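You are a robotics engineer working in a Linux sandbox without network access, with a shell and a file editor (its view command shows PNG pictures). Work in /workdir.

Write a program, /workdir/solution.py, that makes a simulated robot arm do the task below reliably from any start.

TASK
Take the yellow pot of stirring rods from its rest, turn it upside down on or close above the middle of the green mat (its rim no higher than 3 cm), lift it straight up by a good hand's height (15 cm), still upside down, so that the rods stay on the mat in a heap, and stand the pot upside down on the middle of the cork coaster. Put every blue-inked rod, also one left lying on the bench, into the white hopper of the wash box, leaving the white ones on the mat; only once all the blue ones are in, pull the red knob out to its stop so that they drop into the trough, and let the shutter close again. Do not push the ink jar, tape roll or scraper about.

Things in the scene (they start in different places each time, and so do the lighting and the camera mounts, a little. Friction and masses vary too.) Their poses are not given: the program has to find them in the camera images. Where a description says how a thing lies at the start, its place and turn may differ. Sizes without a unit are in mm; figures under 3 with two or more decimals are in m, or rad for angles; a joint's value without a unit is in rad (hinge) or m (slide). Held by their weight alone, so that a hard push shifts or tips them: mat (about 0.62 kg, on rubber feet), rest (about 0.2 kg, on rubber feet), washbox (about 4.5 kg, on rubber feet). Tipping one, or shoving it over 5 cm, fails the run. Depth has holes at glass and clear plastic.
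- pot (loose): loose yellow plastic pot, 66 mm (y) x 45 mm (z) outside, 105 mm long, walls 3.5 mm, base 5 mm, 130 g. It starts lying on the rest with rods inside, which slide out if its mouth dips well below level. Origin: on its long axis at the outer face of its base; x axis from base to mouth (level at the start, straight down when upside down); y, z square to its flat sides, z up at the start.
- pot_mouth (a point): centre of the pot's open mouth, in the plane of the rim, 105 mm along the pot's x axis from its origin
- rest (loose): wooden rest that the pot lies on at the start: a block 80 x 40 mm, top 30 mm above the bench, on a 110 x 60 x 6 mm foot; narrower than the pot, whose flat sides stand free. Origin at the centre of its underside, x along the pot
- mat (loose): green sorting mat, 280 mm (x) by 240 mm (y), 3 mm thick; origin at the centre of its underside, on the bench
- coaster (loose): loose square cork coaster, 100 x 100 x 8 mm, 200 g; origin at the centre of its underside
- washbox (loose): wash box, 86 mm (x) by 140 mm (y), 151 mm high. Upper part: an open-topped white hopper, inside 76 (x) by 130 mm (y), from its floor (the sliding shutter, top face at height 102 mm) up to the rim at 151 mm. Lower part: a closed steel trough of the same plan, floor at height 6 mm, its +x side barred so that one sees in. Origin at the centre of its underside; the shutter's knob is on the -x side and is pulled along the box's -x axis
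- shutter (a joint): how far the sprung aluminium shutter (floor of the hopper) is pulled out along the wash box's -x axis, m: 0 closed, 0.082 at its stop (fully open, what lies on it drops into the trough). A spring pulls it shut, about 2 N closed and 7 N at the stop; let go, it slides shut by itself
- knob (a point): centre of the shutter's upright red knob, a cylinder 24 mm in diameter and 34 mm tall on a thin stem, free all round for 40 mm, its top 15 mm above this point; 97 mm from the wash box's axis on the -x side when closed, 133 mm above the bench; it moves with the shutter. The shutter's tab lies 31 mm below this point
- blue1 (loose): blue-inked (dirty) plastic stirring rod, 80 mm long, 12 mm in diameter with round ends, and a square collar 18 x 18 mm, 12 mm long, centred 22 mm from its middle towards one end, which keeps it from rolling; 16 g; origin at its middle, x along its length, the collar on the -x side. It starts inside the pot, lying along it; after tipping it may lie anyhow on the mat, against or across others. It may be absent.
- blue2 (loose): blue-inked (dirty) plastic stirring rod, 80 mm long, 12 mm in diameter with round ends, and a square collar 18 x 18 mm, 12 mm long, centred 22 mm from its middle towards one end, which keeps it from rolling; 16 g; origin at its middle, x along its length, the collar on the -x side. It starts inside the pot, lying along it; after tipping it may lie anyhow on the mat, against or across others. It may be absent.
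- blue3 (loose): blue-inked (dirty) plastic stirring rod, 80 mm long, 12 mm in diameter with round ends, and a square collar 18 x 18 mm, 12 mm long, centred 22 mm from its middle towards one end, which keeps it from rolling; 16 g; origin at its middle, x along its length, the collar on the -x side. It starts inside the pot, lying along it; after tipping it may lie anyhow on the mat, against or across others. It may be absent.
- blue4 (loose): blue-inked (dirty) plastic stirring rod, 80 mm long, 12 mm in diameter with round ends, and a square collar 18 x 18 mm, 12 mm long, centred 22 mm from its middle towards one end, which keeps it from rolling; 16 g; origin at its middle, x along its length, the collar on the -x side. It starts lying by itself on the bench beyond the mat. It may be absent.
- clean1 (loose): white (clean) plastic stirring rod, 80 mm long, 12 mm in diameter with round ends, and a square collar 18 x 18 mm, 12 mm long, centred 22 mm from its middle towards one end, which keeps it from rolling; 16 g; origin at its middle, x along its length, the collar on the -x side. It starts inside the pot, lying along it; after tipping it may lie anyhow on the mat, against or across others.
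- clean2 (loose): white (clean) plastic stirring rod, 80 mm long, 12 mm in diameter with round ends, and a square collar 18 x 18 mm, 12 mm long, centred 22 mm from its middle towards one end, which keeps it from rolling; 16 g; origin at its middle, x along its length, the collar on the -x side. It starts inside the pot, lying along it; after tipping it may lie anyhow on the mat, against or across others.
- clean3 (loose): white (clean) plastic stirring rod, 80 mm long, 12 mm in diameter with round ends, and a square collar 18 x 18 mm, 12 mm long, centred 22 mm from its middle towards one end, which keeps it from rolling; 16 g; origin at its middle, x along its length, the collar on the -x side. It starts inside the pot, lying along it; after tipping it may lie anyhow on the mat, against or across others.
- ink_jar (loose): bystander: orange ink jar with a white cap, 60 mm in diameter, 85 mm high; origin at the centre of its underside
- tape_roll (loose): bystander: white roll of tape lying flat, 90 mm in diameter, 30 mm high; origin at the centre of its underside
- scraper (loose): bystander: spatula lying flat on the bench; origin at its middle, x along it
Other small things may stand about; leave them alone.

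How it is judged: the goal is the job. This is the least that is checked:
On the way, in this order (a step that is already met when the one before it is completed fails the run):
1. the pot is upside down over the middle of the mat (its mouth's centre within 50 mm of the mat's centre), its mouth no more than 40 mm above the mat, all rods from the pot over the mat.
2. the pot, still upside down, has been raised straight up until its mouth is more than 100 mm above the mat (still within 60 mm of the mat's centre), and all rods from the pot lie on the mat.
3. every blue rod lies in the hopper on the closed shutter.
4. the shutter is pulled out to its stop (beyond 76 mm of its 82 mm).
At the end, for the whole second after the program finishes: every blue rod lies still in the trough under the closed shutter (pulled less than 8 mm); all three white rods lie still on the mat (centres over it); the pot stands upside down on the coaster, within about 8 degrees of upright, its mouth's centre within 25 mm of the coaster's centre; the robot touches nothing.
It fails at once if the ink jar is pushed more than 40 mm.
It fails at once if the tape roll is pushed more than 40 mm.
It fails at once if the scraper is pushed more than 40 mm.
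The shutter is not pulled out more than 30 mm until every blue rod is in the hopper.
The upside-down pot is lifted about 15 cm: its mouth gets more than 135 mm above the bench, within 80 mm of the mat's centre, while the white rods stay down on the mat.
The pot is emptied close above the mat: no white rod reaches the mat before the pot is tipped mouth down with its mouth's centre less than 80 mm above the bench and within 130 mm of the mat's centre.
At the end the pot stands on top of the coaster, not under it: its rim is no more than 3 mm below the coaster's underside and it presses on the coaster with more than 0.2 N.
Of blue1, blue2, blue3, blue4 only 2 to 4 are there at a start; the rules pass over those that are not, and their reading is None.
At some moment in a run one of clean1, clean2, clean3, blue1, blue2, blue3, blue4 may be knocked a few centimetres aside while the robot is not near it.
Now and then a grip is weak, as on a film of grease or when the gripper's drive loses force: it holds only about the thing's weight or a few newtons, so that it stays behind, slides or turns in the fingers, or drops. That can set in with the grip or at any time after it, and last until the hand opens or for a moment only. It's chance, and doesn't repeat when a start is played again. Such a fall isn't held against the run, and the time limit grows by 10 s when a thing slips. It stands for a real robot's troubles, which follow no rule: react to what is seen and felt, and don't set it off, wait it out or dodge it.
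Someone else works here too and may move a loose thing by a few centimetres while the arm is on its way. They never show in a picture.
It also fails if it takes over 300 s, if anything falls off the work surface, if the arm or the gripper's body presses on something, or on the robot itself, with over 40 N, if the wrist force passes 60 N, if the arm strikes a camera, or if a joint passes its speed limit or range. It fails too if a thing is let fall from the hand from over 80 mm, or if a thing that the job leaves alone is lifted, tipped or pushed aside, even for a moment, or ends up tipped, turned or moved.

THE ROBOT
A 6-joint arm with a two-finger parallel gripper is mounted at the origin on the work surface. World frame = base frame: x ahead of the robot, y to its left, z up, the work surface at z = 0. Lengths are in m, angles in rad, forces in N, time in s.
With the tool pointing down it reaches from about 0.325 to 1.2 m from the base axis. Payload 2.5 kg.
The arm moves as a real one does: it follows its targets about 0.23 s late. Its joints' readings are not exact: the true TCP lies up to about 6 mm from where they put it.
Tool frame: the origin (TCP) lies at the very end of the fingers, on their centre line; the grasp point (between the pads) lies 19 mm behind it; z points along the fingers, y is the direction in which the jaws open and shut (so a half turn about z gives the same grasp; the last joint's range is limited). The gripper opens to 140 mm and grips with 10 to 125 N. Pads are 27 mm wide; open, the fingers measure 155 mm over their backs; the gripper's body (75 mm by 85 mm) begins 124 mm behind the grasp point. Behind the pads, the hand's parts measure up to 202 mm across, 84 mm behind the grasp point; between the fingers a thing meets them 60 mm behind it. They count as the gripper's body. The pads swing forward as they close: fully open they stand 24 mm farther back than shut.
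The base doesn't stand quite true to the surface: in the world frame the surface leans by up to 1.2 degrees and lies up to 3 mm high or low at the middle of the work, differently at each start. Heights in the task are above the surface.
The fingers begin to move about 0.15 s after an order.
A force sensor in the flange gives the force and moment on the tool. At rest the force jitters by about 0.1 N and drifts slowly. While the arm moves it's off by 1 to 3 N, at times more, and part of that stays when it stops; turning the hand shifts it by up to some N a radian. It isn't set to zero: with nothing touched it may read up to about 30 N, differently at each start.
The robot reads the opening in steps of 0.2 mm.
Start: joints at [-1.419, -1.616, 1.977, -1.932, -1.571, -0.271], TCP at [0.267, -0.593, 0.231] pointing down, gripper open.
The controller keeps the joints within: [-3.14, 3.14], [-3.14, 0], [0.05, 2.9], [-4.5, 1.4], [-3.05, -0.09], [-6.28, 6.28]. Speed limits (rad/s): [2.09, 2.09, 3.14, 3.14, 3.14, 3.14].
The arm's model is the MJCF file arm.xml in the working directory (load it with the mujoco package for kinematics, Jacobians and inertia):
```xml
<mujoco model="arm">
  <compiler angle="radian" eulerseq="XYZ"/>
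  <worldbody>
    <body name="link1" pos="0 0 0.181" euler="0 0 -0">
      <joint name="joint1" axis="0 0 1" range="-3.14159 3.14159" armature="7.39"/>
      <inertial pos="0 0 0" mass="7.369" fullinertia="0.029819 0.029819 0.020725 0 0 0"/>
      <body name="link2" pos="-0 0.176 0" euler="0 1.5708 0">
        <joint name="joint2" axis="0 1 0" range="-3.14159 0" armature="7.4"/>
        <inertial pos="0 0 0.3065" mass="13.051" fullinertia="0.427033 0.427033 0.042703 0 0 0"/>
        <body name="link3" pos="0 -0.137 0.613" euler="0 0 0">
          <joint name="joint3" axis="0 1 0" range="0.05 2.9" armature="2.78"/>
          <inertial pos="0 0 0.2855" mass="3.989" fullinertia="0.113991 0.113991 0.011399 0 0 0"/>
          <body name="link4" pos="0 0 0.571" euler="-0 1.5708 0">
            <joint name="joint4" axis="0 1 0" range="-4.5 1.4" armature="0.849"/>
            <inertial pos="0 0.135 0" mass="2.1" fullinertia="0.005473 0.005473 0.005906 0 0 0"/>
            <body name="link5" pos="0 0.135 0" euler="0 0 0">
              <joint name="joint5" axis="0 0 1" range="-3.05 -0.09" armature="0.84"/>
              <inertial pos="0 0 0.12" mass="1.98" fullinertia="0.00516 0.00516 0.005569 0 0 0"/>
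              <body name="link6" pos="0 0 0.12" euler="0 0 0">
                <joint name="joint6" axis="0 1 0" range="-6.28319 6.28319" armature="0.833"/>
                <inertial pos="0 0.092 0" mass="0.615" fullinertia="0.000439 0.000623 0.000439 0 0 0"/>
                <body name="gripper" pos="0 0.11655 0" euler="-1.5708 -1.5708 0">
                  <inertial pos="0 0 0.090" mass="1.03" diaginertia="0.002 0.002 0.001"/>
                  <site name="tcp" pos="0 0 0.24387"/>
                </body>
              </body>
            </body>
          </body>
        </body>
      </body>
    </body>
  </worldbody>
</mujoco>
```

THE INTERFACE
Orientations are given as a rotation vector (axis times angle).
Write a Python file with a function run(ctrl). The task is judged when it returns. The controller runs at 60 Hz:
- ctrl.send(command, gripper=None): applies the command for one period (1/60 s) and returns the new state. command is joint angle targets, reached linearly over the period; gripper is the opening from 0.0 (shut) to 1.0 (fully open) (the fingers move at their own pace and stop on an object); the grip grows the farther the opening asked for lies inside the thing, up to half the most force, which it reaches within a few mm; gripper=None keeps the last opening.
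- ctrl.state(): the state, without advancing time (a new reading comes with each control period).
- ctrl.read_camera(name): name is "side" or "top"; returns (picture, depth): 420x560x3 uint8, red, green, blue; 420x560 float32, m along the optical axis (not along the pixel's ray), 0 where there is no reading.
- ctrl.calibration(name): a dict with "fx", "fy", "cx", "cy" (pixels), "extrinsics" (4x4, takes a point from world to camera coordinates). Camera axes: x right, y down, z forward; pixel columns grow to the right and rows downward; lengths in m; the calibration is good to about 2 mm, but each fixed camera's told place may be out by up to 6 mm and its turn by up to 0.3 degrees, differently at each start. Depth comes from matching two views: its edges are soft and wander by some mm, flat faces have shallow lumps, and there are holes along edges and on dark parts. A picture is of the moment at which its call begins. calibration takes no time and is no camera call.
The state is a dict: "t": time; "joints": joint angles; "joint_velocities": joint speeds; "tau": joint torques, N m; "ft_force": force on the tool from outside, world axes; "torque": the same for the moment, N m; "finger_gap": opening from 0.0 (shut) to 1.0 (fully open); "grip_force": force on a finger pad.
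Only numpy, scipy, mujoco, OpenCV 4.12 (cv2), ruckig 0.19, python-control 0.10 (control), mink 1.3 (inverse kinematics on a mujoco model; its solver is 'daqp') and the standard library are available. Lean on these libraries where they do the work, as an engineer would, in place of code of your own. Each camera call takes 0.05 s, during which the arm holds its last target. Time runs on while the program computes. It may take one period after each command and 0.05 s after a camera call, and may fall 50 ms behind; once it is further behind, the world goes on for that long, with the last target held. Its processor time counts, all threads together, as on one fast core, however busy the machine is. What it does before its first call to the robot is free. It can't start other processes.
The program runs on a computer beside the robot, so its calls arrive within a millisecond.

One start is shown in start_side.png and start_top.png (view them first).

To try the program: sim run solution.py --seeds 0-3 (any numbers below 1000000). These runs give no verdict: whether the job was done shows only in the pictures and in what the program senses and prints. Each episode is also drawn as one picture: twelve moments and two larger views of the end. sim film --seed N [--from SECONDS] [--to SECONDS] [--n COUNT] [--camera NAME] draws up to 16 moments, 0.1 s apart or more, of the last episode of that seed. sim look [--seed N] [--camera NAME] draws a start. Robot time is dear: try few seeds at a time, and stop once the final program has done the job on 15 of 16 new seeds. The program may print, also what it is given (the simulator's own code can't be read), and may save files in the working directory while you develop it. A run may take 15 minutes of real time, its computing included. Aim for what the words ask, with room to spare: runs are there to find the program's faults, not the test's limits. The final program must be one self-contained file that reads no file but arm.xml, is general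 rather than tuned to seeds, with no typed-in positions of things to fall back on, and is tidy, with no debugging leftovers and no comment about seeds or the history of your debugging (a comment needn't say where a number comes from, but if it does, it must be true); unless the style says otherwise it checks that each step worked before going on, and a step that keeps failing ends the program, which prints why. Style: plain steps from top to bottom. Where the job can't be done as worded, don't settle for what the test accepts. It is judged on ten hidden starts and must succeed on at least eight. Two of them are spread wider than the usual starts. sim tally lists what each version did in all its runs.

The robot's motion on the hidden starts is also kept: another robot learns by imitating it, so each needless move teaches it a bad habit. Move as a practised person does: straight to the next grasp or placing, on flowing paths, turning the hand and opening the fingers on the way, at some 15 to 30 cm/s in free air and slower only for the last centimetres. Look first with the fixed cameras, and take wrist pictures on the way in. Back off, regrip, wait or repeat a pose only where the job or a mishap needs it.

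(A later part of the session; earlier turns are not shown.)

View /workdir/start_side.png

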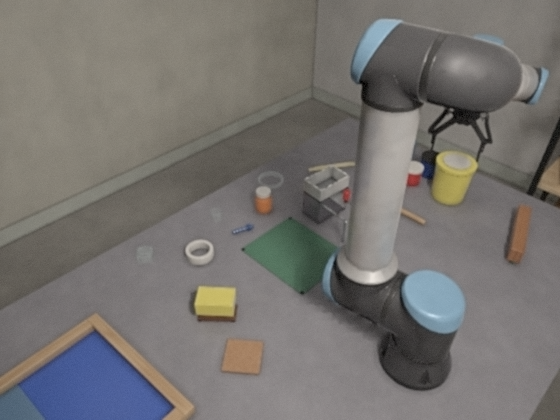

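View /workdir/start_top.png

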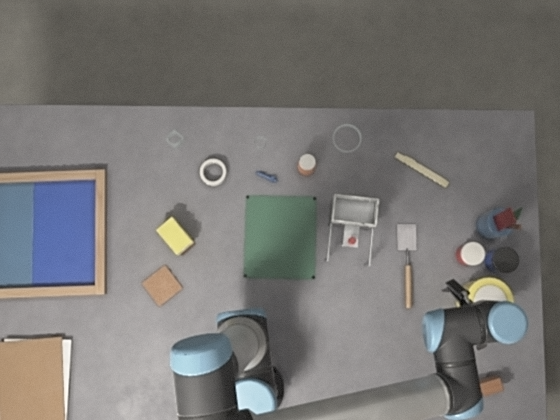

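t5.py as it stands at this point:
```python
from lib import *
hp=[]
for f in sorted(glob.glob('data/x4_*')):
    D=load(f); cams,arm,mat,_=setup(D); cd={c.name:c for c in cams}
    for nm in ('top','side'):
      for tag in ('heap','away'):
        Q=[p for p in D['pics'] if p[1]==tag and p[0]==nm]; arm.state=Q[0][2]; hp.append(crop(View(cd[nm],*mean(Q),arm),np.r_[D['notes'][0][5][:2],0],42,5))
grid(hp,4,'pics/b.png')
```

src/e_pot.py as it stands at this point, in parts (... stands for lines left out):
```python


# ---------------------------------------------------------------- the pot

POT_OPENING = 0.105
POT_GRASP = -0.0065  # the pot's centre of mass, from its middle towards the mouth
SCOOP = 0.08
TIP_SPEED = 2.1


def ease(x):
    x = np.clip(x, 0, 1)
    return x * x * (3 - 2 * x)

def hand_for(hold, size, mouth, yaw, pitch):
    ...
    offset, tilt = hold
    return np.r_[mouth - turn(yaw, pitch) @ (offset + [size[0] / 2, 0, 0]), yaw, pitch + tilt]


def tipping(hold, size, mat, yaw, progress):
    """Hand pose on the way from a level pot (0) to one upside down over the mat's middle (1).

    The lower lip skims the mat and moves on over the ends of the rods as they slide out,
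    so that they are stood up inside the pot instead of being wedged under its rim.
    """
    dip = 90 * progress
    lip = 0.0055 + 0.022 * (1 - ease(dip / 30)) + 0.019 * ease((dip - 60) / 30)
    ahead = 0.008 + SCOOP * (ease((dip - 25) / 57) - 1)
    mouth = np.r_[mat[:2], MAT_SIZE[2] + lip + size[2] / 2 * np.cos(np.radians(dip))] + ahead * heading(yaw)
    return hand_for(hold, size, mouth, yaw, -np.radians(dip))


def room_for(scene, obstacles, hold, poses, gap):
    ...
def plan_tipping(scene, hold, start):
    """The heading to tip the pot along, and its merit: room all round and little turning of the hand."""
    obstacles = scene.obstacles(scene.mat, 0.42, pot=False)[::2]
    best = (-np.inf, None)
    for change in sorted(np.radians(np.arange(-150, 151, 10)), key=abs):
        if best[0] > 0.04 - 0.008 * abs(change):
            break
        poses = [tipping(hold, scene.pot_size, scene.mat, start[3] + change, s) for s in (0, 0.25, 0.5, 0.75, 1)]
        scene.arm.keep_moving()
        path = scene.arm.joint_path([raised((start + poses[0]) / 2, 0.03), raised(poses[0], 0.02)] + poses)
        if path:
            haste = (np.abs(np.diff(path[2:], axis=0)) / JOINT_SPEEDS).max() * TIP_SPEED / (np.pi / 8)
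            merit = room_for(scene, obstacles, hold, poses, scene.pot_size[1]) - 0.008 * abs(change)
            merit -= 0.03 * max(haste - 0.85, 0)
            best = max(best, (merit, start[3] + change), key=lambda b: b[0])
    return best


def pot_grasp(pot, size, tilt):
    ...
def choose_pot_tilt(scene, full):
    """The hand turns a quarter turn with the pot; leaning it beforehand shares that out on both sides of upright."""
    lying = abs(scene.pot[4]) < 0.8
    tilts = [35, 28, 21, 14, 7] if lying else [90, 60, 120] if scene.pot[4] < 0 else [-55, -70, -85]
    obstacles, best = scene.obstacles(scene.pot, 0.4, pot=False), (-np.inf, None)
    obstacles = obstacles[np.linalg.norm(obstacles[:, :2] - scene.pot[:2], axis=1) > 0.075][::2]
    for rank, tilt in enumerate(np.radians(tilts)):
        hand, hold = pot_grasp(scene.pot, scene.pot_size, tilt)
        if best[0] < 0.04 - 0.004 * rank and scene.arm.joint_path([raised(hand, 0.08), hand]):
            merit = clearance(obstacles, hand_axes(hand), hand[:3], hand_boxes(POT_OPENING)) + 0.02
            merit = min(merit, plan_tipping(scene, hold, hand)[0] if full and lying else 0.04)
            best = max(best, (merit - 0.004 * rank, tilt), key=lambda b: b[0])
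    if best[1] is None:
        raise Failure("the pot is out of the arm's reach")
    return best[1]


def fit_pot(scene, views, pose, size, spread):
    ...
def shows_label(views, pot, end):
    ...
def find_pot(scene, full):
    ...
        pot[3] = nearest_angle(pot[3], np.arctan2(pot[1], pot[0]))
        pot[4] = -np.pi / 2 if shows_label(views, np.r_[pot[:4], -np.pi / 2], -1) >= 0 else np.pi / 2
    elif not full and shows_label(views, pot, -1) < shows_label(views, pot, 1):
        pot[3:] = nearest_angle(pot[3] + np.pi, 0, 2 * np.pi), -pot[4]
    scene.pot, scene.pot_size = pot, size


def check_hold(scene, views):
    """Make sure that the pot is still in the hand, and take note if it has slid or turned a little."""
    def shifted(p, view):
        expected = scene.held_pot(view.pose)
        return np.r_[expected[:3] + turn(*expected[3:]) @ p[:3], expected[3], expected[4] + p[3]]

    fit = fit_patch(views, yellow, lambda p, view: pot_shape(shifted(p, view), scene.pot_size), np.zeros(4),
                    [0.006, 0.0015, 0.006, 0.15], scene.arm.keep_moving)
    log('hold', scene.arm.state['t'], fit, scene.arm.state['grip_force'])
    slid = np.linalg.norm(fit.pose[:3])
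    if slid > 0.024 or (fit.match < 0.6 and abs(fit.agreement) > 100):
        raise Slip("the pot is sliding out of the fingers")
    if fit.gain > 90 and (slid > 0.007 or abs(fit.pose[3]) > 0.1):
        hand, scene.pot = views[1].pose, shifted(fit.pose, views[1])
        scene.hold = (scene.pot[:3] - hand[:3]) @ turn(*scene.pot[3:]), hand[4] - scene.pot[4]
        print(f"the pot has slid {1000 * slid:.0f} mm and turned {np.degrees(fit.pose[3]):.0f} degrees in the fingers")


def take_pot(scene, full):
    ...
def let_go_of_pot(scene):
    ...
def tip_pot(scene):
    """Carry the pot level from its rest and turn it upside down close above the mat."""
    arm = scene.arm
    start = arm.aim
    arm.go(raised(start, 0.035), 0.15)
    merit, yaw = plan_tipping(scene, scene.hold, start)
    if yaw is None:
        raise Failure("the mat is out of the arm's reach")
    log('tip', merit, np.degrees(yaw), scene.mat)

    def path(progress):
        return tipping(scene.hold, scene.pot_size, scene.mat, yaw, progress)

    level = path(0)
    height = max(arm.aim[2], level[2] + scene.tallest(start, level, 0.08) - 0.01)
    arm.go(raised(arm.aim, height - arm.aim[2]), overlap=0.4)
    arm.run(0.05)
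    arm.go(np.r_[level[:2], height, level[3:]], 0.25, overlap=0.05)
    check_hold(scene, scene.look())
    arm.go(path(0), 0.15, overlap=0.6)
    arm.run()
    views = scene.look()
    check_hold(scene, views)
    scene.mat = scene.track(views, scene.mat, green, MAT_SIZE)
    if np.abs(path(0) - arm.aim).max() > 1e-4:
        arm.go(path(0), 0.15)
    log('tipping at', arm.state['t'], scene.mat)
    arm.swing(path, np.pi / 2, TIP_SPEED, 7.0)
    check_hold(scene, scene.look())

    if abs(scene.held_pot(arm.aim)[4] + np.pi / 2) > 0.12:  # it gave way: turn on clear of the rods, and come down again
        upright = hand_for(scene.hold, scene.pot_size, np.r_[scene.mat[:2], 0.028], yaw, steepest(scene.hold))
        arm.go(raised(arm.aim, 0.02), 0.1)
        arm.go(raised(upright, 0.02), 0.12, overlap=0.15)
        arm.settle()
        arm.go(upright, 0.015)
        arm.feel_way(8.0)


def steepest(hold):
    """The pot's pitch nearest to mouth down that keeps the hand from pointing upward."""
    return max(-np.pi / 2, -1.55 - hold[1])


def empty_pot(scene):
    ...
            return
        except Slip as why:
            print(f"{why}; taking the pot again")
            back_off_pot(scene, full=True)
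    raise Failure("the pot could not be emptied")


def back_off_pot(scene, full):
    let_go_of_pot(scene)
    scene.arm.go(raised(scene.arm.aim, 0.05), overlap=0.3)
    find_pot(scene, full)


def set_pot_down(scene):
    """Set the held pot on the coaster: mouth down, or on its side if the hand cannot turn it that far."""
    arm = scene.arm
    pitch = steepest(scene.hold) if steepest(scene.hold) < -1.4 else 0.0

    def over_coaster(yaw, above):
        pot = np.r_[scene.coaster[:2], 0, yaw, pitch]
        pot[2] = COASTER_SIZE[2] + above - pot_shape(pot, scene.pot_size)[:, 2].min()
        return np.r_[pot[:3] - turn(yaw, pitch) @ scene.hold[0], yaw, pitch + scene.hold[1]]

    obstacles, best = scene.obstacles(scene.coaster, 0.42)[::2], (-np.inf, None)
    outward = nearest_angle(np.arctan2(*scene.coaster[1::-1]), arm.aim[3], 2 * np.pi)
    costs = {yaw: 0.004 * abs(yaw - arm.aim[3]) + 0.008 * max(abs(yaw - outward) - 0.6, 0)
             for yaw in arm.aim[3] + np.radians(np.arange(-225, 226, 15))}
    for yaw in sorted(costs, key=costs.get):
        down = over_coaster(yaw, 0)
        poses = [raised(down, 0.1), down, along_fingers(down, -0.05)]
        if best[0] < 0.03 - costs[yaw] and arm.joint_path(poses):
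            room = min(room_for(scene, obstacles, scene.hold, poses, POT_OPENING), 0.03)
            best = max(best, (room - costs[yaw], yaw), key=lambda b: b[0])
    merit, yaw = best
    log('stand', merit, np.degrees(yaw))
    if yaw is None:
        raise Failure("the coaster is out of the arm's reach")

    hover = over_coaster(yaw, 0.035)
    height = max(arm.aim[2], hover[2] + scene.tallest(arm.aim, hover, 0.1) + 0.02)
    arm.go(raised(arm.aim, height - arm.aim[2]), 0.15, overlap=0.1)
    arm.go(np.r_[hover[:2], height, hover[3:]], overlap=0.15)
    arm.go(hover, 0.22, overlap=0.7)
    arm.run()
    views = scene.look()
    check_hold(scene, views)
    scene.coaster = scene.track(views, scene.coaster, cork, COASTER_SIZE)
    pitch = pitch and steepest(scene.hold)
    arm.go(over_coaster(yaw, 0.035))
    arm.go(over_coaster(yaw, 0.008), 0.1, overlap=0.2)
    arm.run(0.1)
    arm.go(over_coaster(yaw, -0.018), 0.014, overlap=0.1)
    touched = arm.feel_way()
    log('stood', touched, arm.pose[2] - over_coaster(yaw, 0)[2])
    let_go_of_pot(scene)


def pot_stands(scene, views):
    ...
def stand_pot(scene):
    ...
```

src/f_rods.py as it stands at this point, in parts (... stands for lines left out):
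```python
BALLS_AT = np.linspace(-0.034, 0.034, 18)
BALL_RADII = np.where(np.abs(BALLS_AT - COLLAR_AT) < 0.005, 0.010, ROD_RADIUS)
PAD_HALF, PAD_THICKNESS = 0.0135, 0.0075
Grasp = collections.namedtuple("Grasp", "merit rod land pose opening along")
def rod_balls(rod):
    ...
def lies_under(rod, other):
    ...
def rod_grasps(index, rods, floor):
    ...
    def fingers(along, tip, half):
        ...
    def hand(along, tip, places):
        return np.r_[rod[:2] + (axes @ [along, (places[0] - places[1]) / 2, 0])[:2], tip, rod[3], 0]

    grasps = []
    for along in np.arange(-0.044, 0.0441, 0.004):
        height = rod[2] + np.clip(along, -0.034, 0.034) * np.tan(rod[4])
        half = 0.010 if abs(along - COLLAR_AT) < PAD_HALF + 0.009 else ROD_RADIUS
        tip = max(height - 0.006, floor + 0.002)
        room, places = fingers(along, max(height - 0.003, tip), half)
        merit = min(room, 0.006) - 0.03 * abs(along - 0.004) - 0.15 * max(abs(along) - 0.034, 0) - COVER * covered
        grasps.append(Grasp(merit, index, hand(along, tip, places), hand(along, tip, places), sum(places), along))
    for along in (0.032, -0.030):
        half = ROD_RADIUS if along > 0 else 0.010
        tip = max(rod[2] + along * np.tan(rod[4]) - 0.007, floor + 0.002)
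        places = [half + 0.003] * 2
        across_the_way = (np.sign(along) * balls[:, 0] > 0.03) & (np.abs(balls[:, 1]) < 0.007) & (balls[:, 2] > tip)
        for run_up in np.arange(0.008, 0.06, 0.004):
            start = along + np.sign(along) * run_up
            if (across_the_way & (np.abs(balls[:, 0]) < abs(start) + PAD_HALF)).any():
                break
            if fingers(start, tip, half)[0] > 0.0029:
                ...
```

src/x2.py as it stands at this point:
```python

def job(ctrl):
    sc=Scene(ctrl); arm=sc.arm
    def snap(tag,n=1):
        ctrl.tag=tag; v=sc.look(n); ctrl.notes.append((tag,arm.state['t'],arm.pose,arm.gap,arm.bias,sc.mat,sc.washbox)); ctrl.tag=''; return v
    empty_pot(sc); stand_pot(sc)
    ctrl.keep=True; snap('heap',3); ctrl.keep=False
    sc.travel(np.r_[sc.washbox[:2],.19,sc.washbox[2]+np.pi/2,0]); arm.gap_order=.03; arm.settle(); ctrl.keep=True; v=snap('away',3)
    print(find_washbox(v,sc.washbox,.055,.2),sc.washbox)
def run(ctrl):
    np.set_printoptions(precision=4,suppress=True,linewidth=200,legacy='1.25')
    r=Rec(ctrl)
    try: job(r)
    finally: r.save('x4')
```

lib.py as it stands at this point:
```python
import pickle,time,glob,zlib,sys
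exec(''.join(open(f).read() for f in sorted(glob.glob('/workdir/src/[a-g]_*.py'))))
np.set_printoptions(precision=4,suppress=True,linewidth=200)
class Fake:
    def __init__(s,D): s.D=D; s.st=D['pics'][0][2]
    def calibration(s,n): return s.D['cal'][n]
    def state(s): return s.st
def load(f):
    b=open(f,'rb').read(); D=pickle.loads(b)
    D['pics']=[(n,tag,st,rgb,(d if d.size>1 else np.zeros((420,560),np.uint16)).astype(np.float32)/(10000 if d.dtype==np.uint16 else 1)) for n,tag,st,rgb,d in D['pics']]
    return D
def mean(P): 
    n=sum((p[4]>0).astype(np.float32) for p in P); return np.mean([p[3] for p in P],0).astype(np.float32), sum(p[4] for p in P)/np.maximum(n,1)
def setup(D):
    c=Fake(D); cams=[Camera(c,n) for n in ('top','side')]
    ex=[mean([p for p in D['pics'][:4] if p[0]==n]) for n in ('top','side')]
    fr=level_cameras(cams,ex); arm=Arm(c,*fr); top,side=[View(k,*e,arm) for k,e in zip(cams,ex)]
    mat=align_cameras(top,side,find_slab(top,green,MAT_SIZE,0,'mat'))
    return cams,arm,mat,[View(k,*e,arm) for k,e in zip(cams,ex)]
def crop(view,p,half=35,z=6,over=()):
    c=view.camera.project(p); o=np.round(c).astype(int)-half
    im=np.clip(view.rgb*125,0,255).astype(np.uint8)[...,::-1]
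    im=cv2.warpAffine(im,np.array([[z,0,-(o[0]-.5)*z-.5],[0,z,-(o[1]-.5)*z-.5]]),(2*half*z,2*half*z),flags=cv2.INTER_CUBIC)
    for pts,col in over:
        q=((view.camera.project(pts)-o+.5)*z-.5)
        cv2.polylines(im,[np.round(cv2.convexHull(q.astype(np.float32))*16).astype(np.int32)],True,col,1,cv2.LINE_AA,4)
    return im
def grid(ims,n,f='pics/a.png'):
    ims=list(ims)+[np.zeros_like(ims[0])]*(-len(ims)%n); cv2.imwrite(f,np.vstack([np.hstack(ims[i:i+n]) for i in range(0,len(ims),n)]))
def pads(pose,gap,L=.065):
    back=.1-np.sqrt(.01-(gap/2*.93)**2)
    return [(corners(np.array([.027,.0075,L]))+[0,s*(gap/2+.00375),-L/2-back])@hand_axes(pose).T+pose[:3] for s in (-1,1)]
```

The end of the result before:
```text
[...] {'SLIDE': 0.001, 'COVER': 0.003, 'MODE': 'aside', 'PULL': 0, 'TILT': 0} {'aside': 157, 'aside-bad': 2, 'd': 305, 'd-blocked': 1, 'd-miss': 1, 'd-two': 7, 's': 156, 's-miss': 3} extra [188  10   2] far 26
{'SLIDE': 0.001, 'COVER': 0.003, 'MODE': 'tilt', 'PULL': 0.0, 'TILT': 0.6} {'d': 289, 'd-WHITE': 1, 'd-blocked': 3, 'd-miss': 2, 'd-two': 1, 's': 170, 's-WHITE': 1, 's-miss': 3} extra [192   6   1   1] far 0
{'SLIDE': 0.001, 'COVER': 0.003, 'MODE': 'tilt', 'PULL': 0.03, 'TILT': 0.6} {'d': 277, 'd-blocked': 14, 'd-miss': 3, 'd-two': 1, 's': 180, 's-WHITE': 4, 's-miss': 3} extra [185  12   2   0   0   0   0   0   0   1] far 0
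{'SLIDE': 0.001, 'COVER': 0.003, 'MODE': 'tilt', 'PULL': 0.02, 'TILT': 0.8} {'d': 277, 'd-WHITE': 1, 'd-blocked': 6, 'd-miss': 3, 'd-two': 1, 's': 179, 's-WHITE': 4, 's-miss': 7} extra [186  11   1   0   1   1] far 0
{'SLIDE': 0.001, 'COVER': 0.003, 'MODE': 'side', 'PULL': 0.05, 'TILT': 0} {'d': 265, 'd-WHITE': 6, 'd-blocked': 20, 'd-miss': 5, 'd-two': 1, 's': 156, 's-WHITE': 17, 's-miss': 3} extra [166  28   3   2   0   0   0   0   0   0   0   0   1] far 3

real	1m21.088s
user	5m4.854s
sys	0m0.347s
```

```bash
cd /workdir; python - <<'E'
s=open('src/e_pot.py').read()
s=s.replace("SCOOP = 0.08\nTIP_SPEED = 2.1","TIP_SPEED = 1.7")
s=s.replace("lip = 0.0055 + 0.022 * (1 - ease(dip / 30)) + 0.019 * ease((dip - 60) / 30)","lip = 0.008 + 0.020 * (1 - ease(dip / 33)) + 0.015 * ease((dip - 40) / 36)")
s=s.replace("ahead = 0.008 + SCOOP * (ease((dip - 25) / 57) - 1)","ahead = -0.068 + 0.058 * ease((dip - 36) / 50)")
s=s.replace("fit.gain > 90 and (slid > 0.007 or abs(fit.pose[3]) > 0.1)","fit.gain > 110 and (slid > 0.009 or abs(fit.pose[3]) > 0.12)")
s=s.replace("0.004 * rank","0.005 * rank").replace("merit -= 0.03 * max(haste - 0.85, 0)","merit -= 0.02 * max(haste - 0.9, 0)")
open('src/e_pot.py','w').write(s)
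s=open('src/f_rods.py').read().replace("COVER * covered","0.003 * covered").replace("SLIDE - ","0.001 - "); open('src/f_rods.py','w').write(s)
E
sed -i "s/r.save('x4')/r.save('x6')/" src/x2.py; cat src/[a-g]_*.py src/rec.py src/x2.py > exp.py; time sim run exp.py --seeds 0,2,4,5,6,7 | cut -c1-230 | grep -v drawn; sed -i 's/x4_/x6_/;s/42,5/36,4/;s/grid(hp,4/grid(hp,4/' t5.py; python t5.py
```

View /workdir/pics/b.png

```text
seed 0: ran (21.97 s, 0.17 s of it while the program computed)
  peaks (forces smoothed over 0.04 s; joint_speed as a share of its limit): {'wrist_N': 14.75, 'joint_speed': 0.74}
  printed:
    pot 35.0 [-0.0016 -0.0038 -0.0004 -0.0064 -0.0001] (0.9533269452141254, 1652.5077063502933, 46.01624558272726) bias [-0.0068  0.0042 -0.003   0.      0.    ] [0.0013 0.001  0.0019]
    tip 0.04 57.350579637153594 [0.4959 0.1058 2.9941]
    hold 6.4917 Fit(pose=array([-0.0048, -0.0014,  0.0051, -0.1044]), match=0.9509072044795721, agreement=1589.3126225509322, gain=76.87489800821497) 37.362481355667114
    hold 8.2417 Fit(pose=array([-0.0006, -0.0028,  0.0024, -0.0524]), match=0.9567887857257371, agreement=1593.526542772888, gain=45.043535062677634) 37.37403094768524
    tipping at 8.2583 [0.4959 0.1058 2.9941]
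    hold 10.1083 Fit(pose=array([-0.0047, -0.0012,  0.0028,  0.0142]), match=0.9311883814349625, agreement=1135.0923634116912, gain=57.59305566874308) 37.70289480686188
    stand 0.03 57.350579637153594
    hold 13.5083 Fit(pose=array([-0.0106,  0.0003,  0.002 ,  0.0496]), match=0.9383378478738778, agreement=1234.1664995025653, gain=99.57316155061801) 37.48951077461243
    stood True -0.0022721428806787847
    stands Fit(pose=array([ 0.3526,  0.3728,  0.063 ,  1.073 , -1.5547]), match=0.9333836021998984, agreement=1343.7311395826716, gain=83.90487688359497) [ 0.0024 -0.0013] 1
    (array([ 0.5122, -0.2452, -0.0267]), 0.36157942) [ 0.5122 -0.2494 -0.0342]
    saved x6 7326
seed 2: ran (22.56 s, 0.24 s of it while the program computed)
  peaks (forces smoothed over 0.04 s; joint_speed as a share of its limit): {'wrist_N': 59.6, 'joint_speed': 0.74}; upsets: ['mat was moved 19 mm at 7.0 s']
  printed:
    pot 21.0 [-0.0004 -0.0026 -0.0001  0.0187 -0.    ] (0.9357430471637663, 1216.876237285012, 18.018895492394126) bias [0.0053 0.0062 0.     0.     0.    ] [0.0025 0.0022 0.0033]
    tip 0.024531113392110115 23.750847466722178 [ 0.4551 -0.1069  3.0175]
    hold 6.15 Fit(pose=array([-0.0017,  0.0006,  0.0024, -0.0261]), match=0.938691754129022, agreement=1338.971088391776, gain=5.899615584055509) 36.41046702861786
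    hold 8.2333 Fit(pose=array([ 0.0017, -0.0003,  0.0025, -0.0479]), match=0.952279845147564, agreement=653.3244509103865, gain=7.258669942796386) 36.41045808792114
    tipping at 8.25 [ 0.4716 -0.1158  3.0165]
    hold 10.55 Fit(pose=array([ 0.0028, -0.0038,  0.0078, -0.1058]), match=0.92987464595917, agreement=609.7003676936863, gain=90.20324852624115) 38.0322539806366
    stand 0.03 23.750847466722178
    hold 14.4667 Fit(pose=array([-0.0087,  0.0002,  0.0041, -0.0453]), match=0.9440168012911822, agreement=1010.6021526102239, gain=131.02751005129798) 36.52117073535919
    the pot has slid 10 mm and turned -3 degrees in the fingers
    stood True 0.008820907452922001
    stands Fit(pose=array([ 0.3519,  0.3206,  0.0697,  0.4177, -1.5817]), match=0.9442093882468997, agreement=964.4215021671009, gain=12.495663054122863) [-0.0003  0.0022] 1
    (array([ 0.5076, -0.3401, -0.0417]), 0.3567963) [ 0.5051 -0.3418 -0.0742]
    saved x6 14462
seed 4: ran (23.74 s, 0.23 s of it while the program computed)
  peaks (forces smoothed over 0.04 s; joint_speed as a share of its limit): {'wrist_N': 43.58, 'joint_speed': 0.85}
  printed:
    pot 35.0 [ 0.0011 -0.0003  0.0002 -0.0071  0.0001] (0.9223205566179483, 1238.7343485522194, 3.9348804937706747) bias [-0.007   0.0026 -0.0061  0.      0.    ] [0.0017 0.0011 0.0021]
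    tip 0.0029552040243899435 81.32103232070666 [ 0.4126 -0.0726  3.0108]
    hold 6.9917 Fit(pose=array([-0.0009, -0.0001,  0.0054, -0.0727]), match=0.9205715279454202, agreement=1107.038312317995, gain=34.88932873373105) 36.933433413505554
    hold 10.1417 Fit(pose=array([ 0.0031, -0.0039,  0.0068, -0.0492]), match=0.9563119834251707, agreement=1186.6443230354116, gain=91.32516540522957) 36.91010355949402
    tipping at 10.175 [ 0.4126 -0.0726  3.0108]
    hold 12.0417 Fit(pose=array([-0.0057, -0.0021,  0.003 , -0.0602]), match=0.9338551409369052, agreement=682.102545284039, gain=66.69254886831061) 38.786505460739136
    stand 0.0289528024488034 66.32103232070666
    hold 15.6417 Fit(pose=array([-0.0064,  0.0001,  0.0023,  0.0278]), match=0.9215971609940602, agreement=1123.0341631649571, gain=52.386021961620614) 37.0069420337677
    stood True -0.0010527664857215985
    stands Fit(pose=array([ 0.4195,  0.2824,  0.0625,  1.1341, -1.5738]), match=0.8939554605549148, agreement=1036.836772654195, gain=12.429413149489847) [ 0.0002 -0.    ] 1
    (array([ 0.618 , -0.23  , -0.0492]), 0.39894637) [ 0.617  -0.229  -0.0667]
    saved x6 11845
seed 5: ran (20.94 s, 0.24 s of it while the program computed)
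  peaks (forces smoothed over 0.04 s; joint_speed as a share of its limit): {'wrist_N': 14.63, 'joint_speed': 0.83}
  printed:
    pot 28.0 [ 0.0012 -0.0024 -0.     -0.0213  0.0001] (0.9454271835965355, 1751.2565064403348, 31.520474715292206) bias [-0.0045  0.0013 -0.0004  0.      0.    ] [0.0014 0.0009 0.0018]
    tip 0.03301868299202268 77.2316654333187 [0.4182 0.1079 3.0747]
    hold 6.4417 Fit(pose=array([-0.0006, -0.0003,  0.0032, -0.0182]), match=0.9384552469347113, agreement=1393.4153778439909, gain=12.900127693090626) 37.274329662323
    hold 8.3083 Fit(pose=array([-0.0001, -0.0029,  0.005 , -0.1124]), match=0.9558946463699912, agreement=1532.3205498240482, gain=62.05034201949252) 37.28695750236511
    tipping at 8.325 [0.4182 0.1079 3.0747]
    hold 10.1917 Fit(pose=array([-0.0076, -0.0015,  0.0058,  0.0007]), match=0.9527399752418801, agreement=1294.2974443683763, gain=158.34704035850024) 37.483118176460266
    the pot has slid 10 mm and turned 0 degrees in the fingers
    stand 0.027905604897606802 47.231665433318696
    hold 13.4917 Fit(pose=array([ 0.0084, -0.0017,  0.0024,  0.0374]), match=0.910909157117091, agreement=930.370703779764, gain=39.725826695816416) 37.367092967033386
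    stood True 0.007742756155951644
    stands Fit(pose=array([ 0.6759,  0.2107,  0.0656,  0.7967, -1.5622]), match=0.9114830384660728, agreement=977.8984536233677, gain=19.44415625707197) [-0.0001  0.0022] 1
    (array([ 0.5254, -0.3006, -0.3258]), 0.29478535) [ 0.5234 -0.2991 -0.3258]
    saved x6 16112
seed 6: ran (21.32 s, 0.14 s of it while the program computed)
  peaks (forces smoothed over 0.04 s; joint_speed as a share of its limit): {'wrist_N': 25.69, 'joint_speed': 0.84}
  printed:
    pot 35.0 [ 0.0034 -0.0003  0.0004 -0.0137  0.0003] (0.944546512432995, 1684.0690295378618, 30.2292383692852) bias [-0.0013  0.0001 -0.0025  0.      0.    ] [0.0013 0.0009 0.0017]
    tip 0.035811209795213614 60.67737762932012 [0.4492 0.0497 3.1073]
    hold 6.3917 Fit(pose=array([ 0.001 ,  0.0013,  0.007 , -0.0401]), match=0.951126383970096, agreement=1569.2811171773628, gain=58.45723660870676) 37.55628526210785
    hold 8.3917 Fit(pose=array([ 0.0021, -0.0026,  0.0062, -0.0482]), match=0.9555522749719049, agreement=1462.5673405144366, gain=76.20637527662025) 37.56684601306915
    tipping at 8.4083 [0.4492 0.0497 3.1073]
    hold 10.275 Fit(pose=array([-0.0034,  0.0002,  0.0034,  0.0107]), match=0.94324949669801, agreement=1111.9656196359224, gain=50.17852403627512) 38.944913148880005
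    stand 0.029004447439077128 60.67737762932012
    hold 13.5917 Fit(pose=array([ 0.0026, -0.0009,  0.003 , -0.0052]), match=0.9431173877430568, agreement=1215.2925990540093, gain=38.15957941799923) 37.612393498420715
    stood True 0.004094973522838281
    stands Fit(pose=array([ 0.6586,  0.2315,  0.0634,  1.0884, -1.5631]), match=0.9345939074970709, agreement=1206.4067748827463, gain=37.85366367007376) [0.0007 0.0027] 1
    (array([ 0.584 , -0.3394, -0.3658]), 0.3804945) [ 0.585  -0.3352 -0.3508]
    saved x6 12693
seed 7: ran (20.63 s, 0.15 s of it while the program computed)
  peaks (forces smoothed over 0.04 s; joint_speed as a share of its limit): {'wrist_N': 16.61, 'joint_speed': 0.61}
  printed:
    pot 35.0 [-0.0024 -0.0013  0.0002 -0.0037  0.0001] (0.9484729772004452, 1533.494927828203, 17.330959785770844) bias [-0.0045  0.0023 -0.0042  0.      0.    ] [0.0017 0.0012 0.0022]
    tip 0.01580967654714556 -51.21763778277494 [0.4744 0.0472 3.0622]
    hold 6.4167 Fit(pose=array([-0.0037,  0.0009, -0.0227,  0.0065]), match=0.9480409718320221, agreement=1447.7980933063227, gain=323.2388873140458) 8.120818734169006
    the pot has slid 23 mm and turned 0 degrees in the fingers
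    hold 8.2333 Fit(pose=array([ 0.0004,  0.    , -0.0067,  0.152 ]), match=0.9463803652192794, agreement=968.3117161925002, gain=33.981272212879404) 19.75081354379654
    tipping at 8.25 [0.4744 0.0472 3.0622]
    hold 10.1 Fit(pose=array([-0.0034,  0.0025, -0.0097,  0.0788]), match=0.9351849760099621, agreement=1115.048823805691, gain=186.22172881632181) 20.013710260391235
    the pot has slid 11 mm and turned 5 degrees in the fingers
    stand 0.02581120979521361 8.782362217225055
    hold 13.3 Fit(pose=array([ 0.0029, -0.002 ,  0.001 , -0.0444]), match=0.9360402431471317, agreement=1193.7974700497568, gain=22.32077655405483) 19.963552057743073
    stood True 0.005878644373951691
    stands Fit(pose=array([ 0.4065,  0.2956,  0.0661,  0.1214, -1.5815]), match=0.9376427539405611, agreement=1068.291293964151, gain=3.2103031746161825) [ 0.0001 -0.001 ] 1
    (array([ 0.518 , -0.1948, -0.1925]), 0.5661278) [ 0.5155 -0.1928 -0.2075]
    saved x6 29729
6 run

real	1m30.651s
user	0m0.026s
sys	0m0.010s
```

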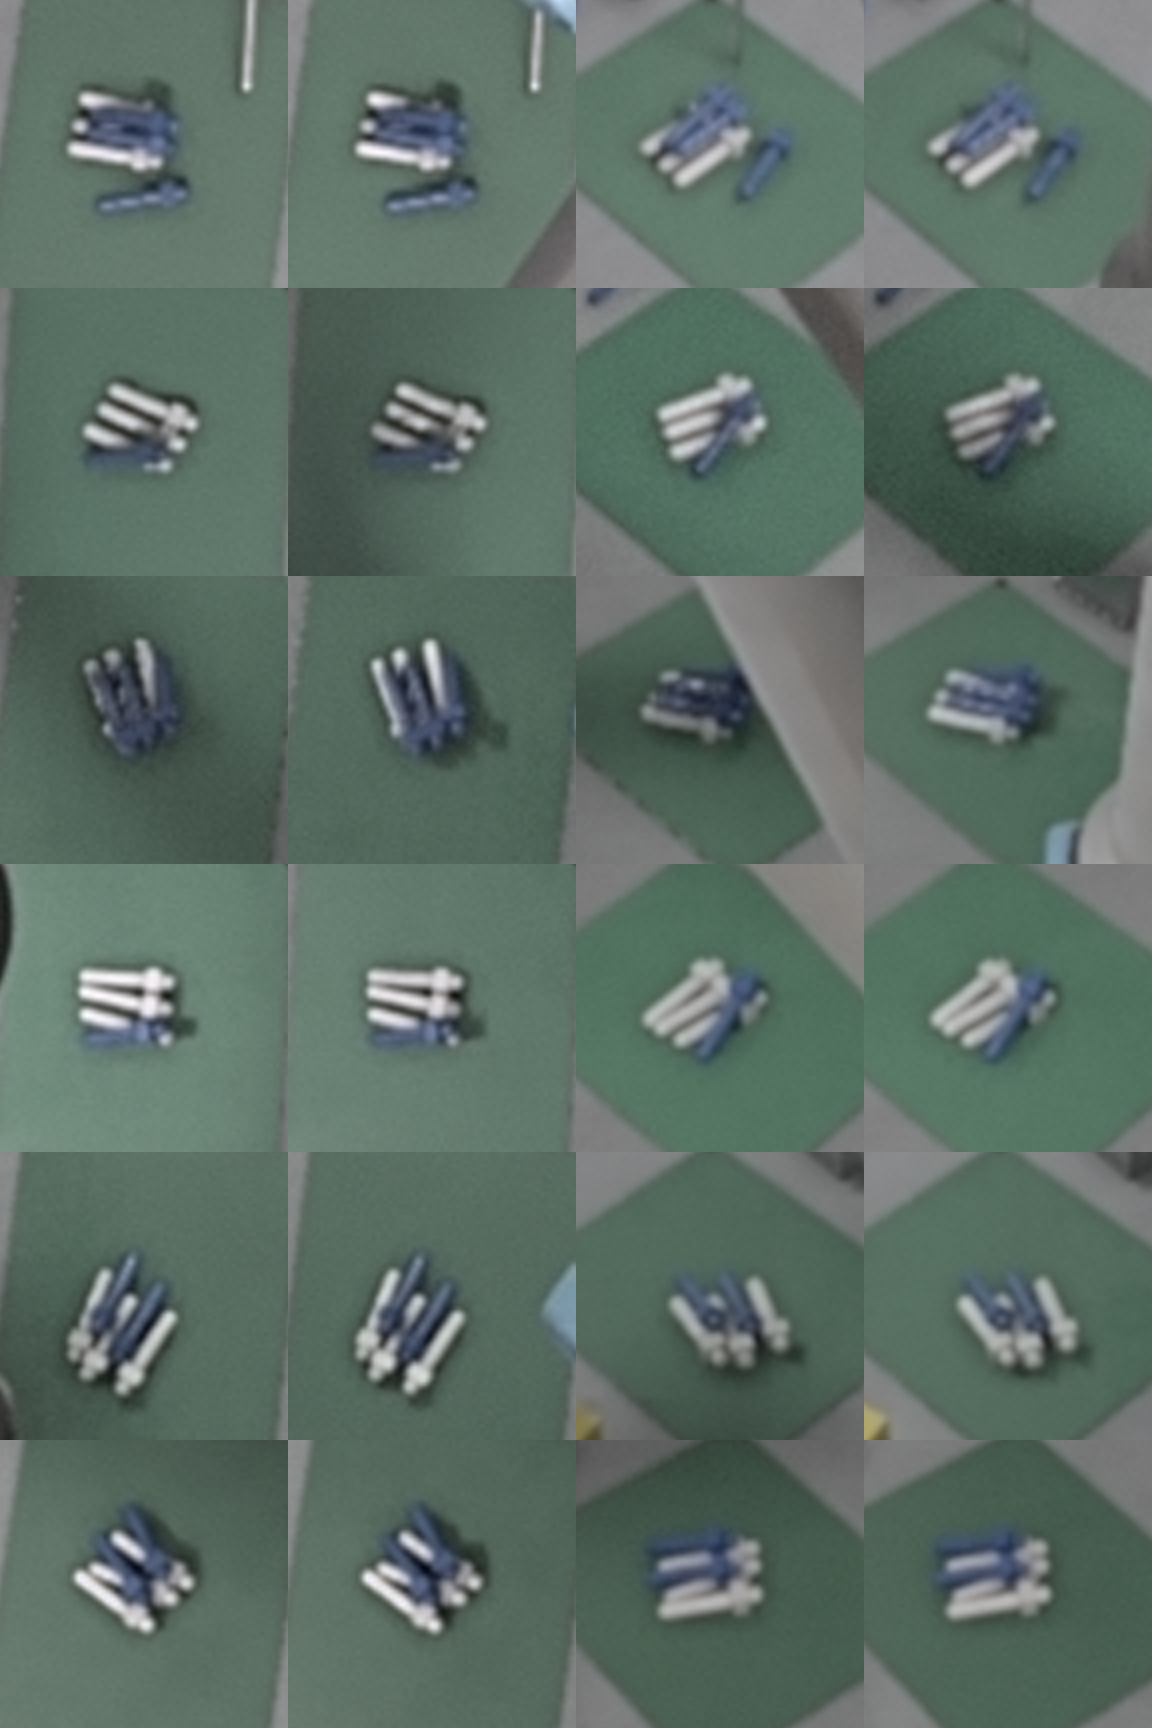

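```bash
cd /workdir; cat > t13.py <<'E'
from lib import *
import matplotlib; matplotlib.use('Agg'); import matplotlib.pyplot as plt
fs=sorted(glob.glob(sys.argv[1])); fig,ax=plt.subplots(len(fs),1,figsize=(14,2.2*len(fs)),sharex=True); ims=[]
for a,f in zip(ax,fs):
    D=load(f); cams,arm,mat,_=setup(D); L=[l[0] for l in D['log']]; t=np.array([l['t'] for l in L]); P=[]
    for l in L: arm.state=l; P.append(arm.pose)
    P=np.array(P); F=np.array([l['ft_force'] for l in L]); k=np.argmax(P[:,4]<-.3); k0=k-np.argmax(P[:k,4][::-1]>P[:k,4].max()-.01); s=slice(k0,k0+150)
    a.plot(t[s]-t[k0],(F[s]-F[k0])@turn(P[k,3])); a.plot(t[s]-t[k0],np.degrees(P[k0,4]-P[s,4])/2,'k'); a.grid(); a.set_title(f)
    for c in cams:
        p=[p for p in D['pics'] if p[0]==c.name and p[2]['t']>t[k]][0]; arm.state=p[2]; ims.append(crop(View(c,p[3].astype(np.float32),p[4],arm),arm.pose[:3]-[0,0,.04],32,4))
plt.tight_layout(); plt.savefig('pics/a.png',dpi=80); grid(ims,4,'pics/b.png')
E
python t13.py 'data/x6_*'
```

View /workdir/pics/a.png

View /workdir/pics/b.png

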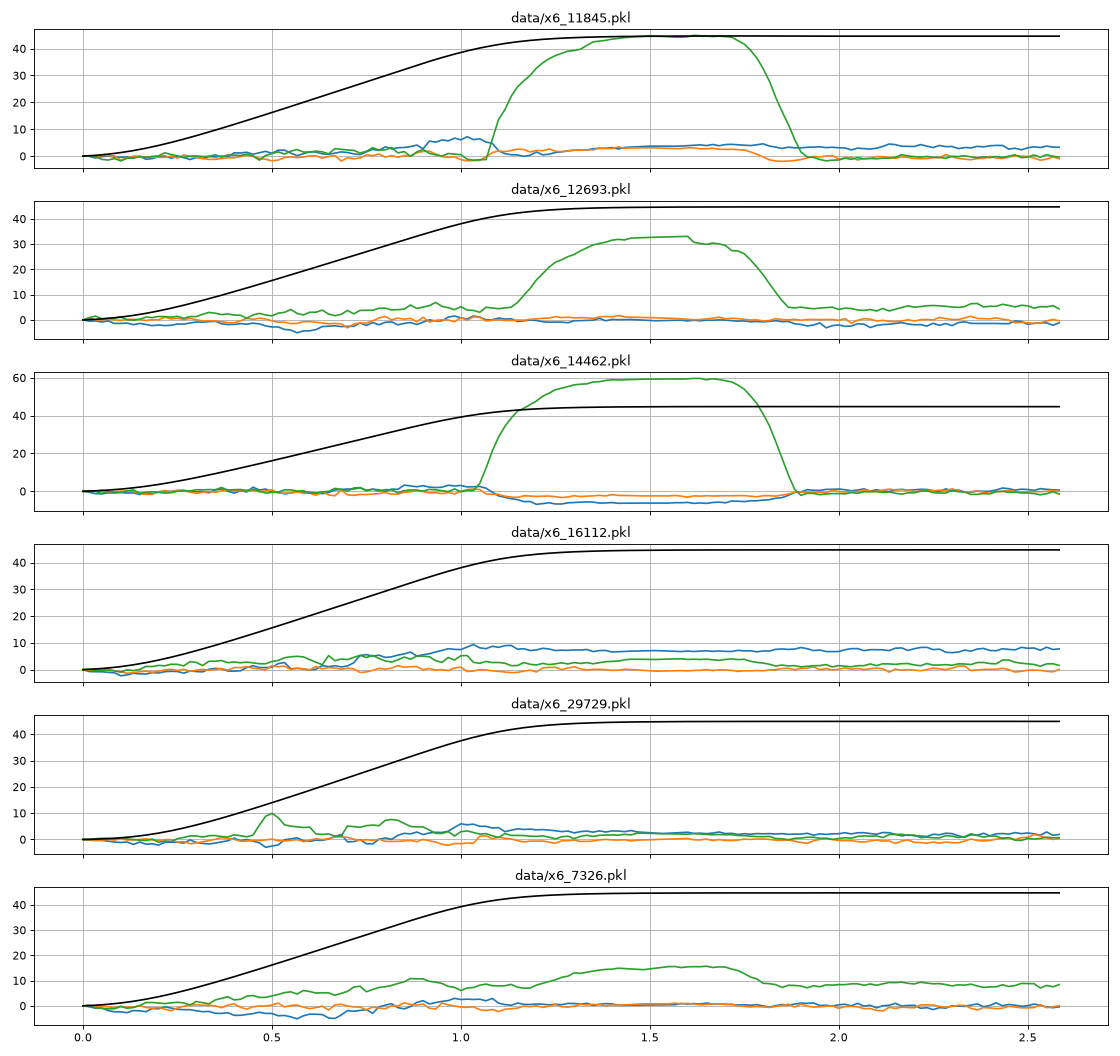

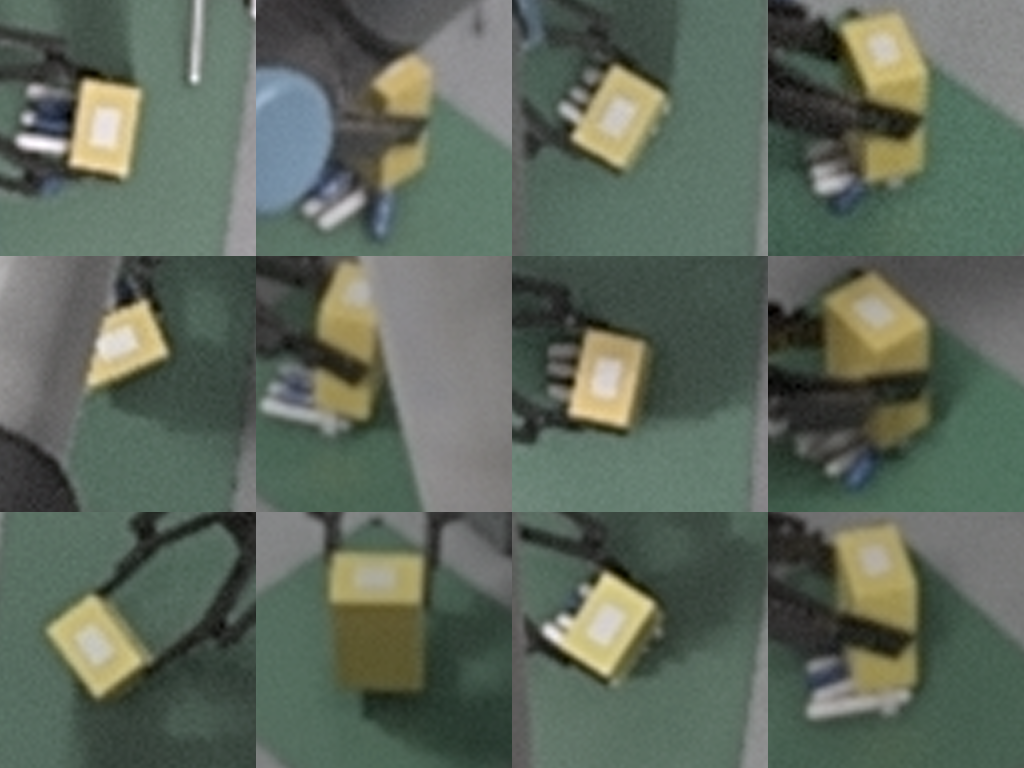

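```bash
cd /workdir; python - <<'E'
s=open('src/e_pot.py').read()
s=s.replace("0.015 * ease((dip - 40) / 36)","0.026 * ease((dip - 40) / 42)")
s=s.replace('''    The lower lip skims the mat and moves on over the ends of the rods as they slide out,
    so that they are stood up inside the pot instead of being wedged under its rim.''','''    The lower lip stays near the mat while the rods slide out, then rises and moves on over them,
    so that they neither scatter nor get wedged under the rim.''')
a=s.index("    if abs(scene.held_pot(arm.aim)[4] + np.pi / 2)"); b=s.index("def steepest")
s=s[:a]+'''    def upside_down(rim):
        return hand_for(scene.hold, scene.pot_size, np.r_[mouth, MAT_SIZE[2] + rim], yaw, steepest(scene.hold))

    mouth = scene.mat[:2] - 0.01 * heading(yaw)[:2]
    if abs(scene.held_pot(arm.aim)[4] + np.pi / 2) > 0.1:  # it gave way: turn on, clear of the rods
        arm.go(raised(arm.aim, 0.015), 0.1)
        arm.go(upside_down(0.048), 0.12, overlap=0.15)
        arm.settle()
    arm.go(upside_down(0.022), 0.02)
    log('lowered', arm.feel_way(12.0), arm.pose[2] - upside_down(0)[2])


'''+s[b:]
s=s.replace('''def check_hold(scene, views):
    """Make sure that the pot is still in the hand, and take note if it has slid or turned a little."""''','''def check_hold(scene, views, most=0.026):
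    """Make sure that the pot is still in the hand, and take note if it has slid or turned; returns how far it seems off."""''')
s=s.replace("if slid > 0.024 or","if (slid > most and fit.gain > 110) or").replace("(slid > 0.009 or abs(fit.pose[3]) > 0.12)","(slid > 0.013 or abs(fit.pose[3]) > 0.15)")
s=s.replace('''degrees in the fingers")
''','''degrees in the fingers")
    return min(slid, 0.013)
''')
s=s.replace('''    arm.go(raised(start, 0.035), 0.15)
    merit, yaw''','''    arm.go(raised(start, 0.045), 0.1)
    arm.run(0.15)
    check_hold(scene, scene.look(), most=0.013)
    merit, yaw''')
s=s.replace('''    arm.run(0.05)
    arm.go(np.r_[level[:2], height, level[3:]], 0.25, overlap=0.05)
    check_hold(scene, scene.look())
    arm.go(path(0), 0.15, overlap=0.6)''','''    arm.go(np.r_[level[:2], height, level[3:]], 0.25, overlap=0.25)
    arm.go(level, 0.15, overlap=0.65)''')
s=s.replace('''    check_hold(scene, views)
    scene.coaster =''','''    doubt = check_hold(scene, views)
    scene.coaster =''').replace("arm.go(over_coaster(yaw, 0.008), 0.1, overlap=0.2)","arm.go(over_coaster(yaw, 0.006 + 0.7 * doubt), 0.1, overlap=0.2)").replace("-0.018), 0.014,","-0.018), 0.018,")
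s=s.replace('''def back_off_pot(scene, full):
''','''def back_off_pot(scene, full):
    """After a slip: put the pot down if it is still in the fingers, let go and look for it."""
    scene.arm.stop()
    if scene.arm.holding:
        scene.arm.holding = False
        scene.arm.settle()
        scene.arm.go(raised(scene.arm.aim, -0.05), 0.02)
        scene.arm.feel_way(3.5)
        scene.pot = scene.held_pot(scene.arm.pose) if scene.hold else scene.pot
''')
open('src/e_pot.py','w').write(s)
E
cat > t14.py <<'E'
from lib import *
hp=[]
for f in sorted(glob.glob('data/x6_*')):
    D=load(f); cams,arm,mat,_=setup(D); cd={c.name:c for c in cams}
    for nm in ('top','side'):
        Q=[p for p in D['pics'] if p[1]=='away' and p[0]==nm]; arm.state=Q[0][2]; v=View(cd[nm],*mean(Q),arm); c=np.r_[D['notes'][0][5][:2],0]
        hp.append(crop(v,c,25,5)); r,g,b=cv2.split(v.rgb); Y=.3*r+.59*g+.11*b
        for m in (r*1.2,(b-g)*3+1,(r-g)*3+1,(b-r)*3+.5):
            v.rgb=np.dstack([m]*3); hp.append(crop(v,c,25,5))
grid(hp[:40]+hp[50:],10,'pics/b.png'); im=cv2.imread('pics/b.png'); cv2.imwrite('pics/b.png',cv2.resize(im,None,fx=.8,fy=.8,interpolation=cv2.INTER_AREA))
E
python t14.py
```

View /workdir/pics/b.png

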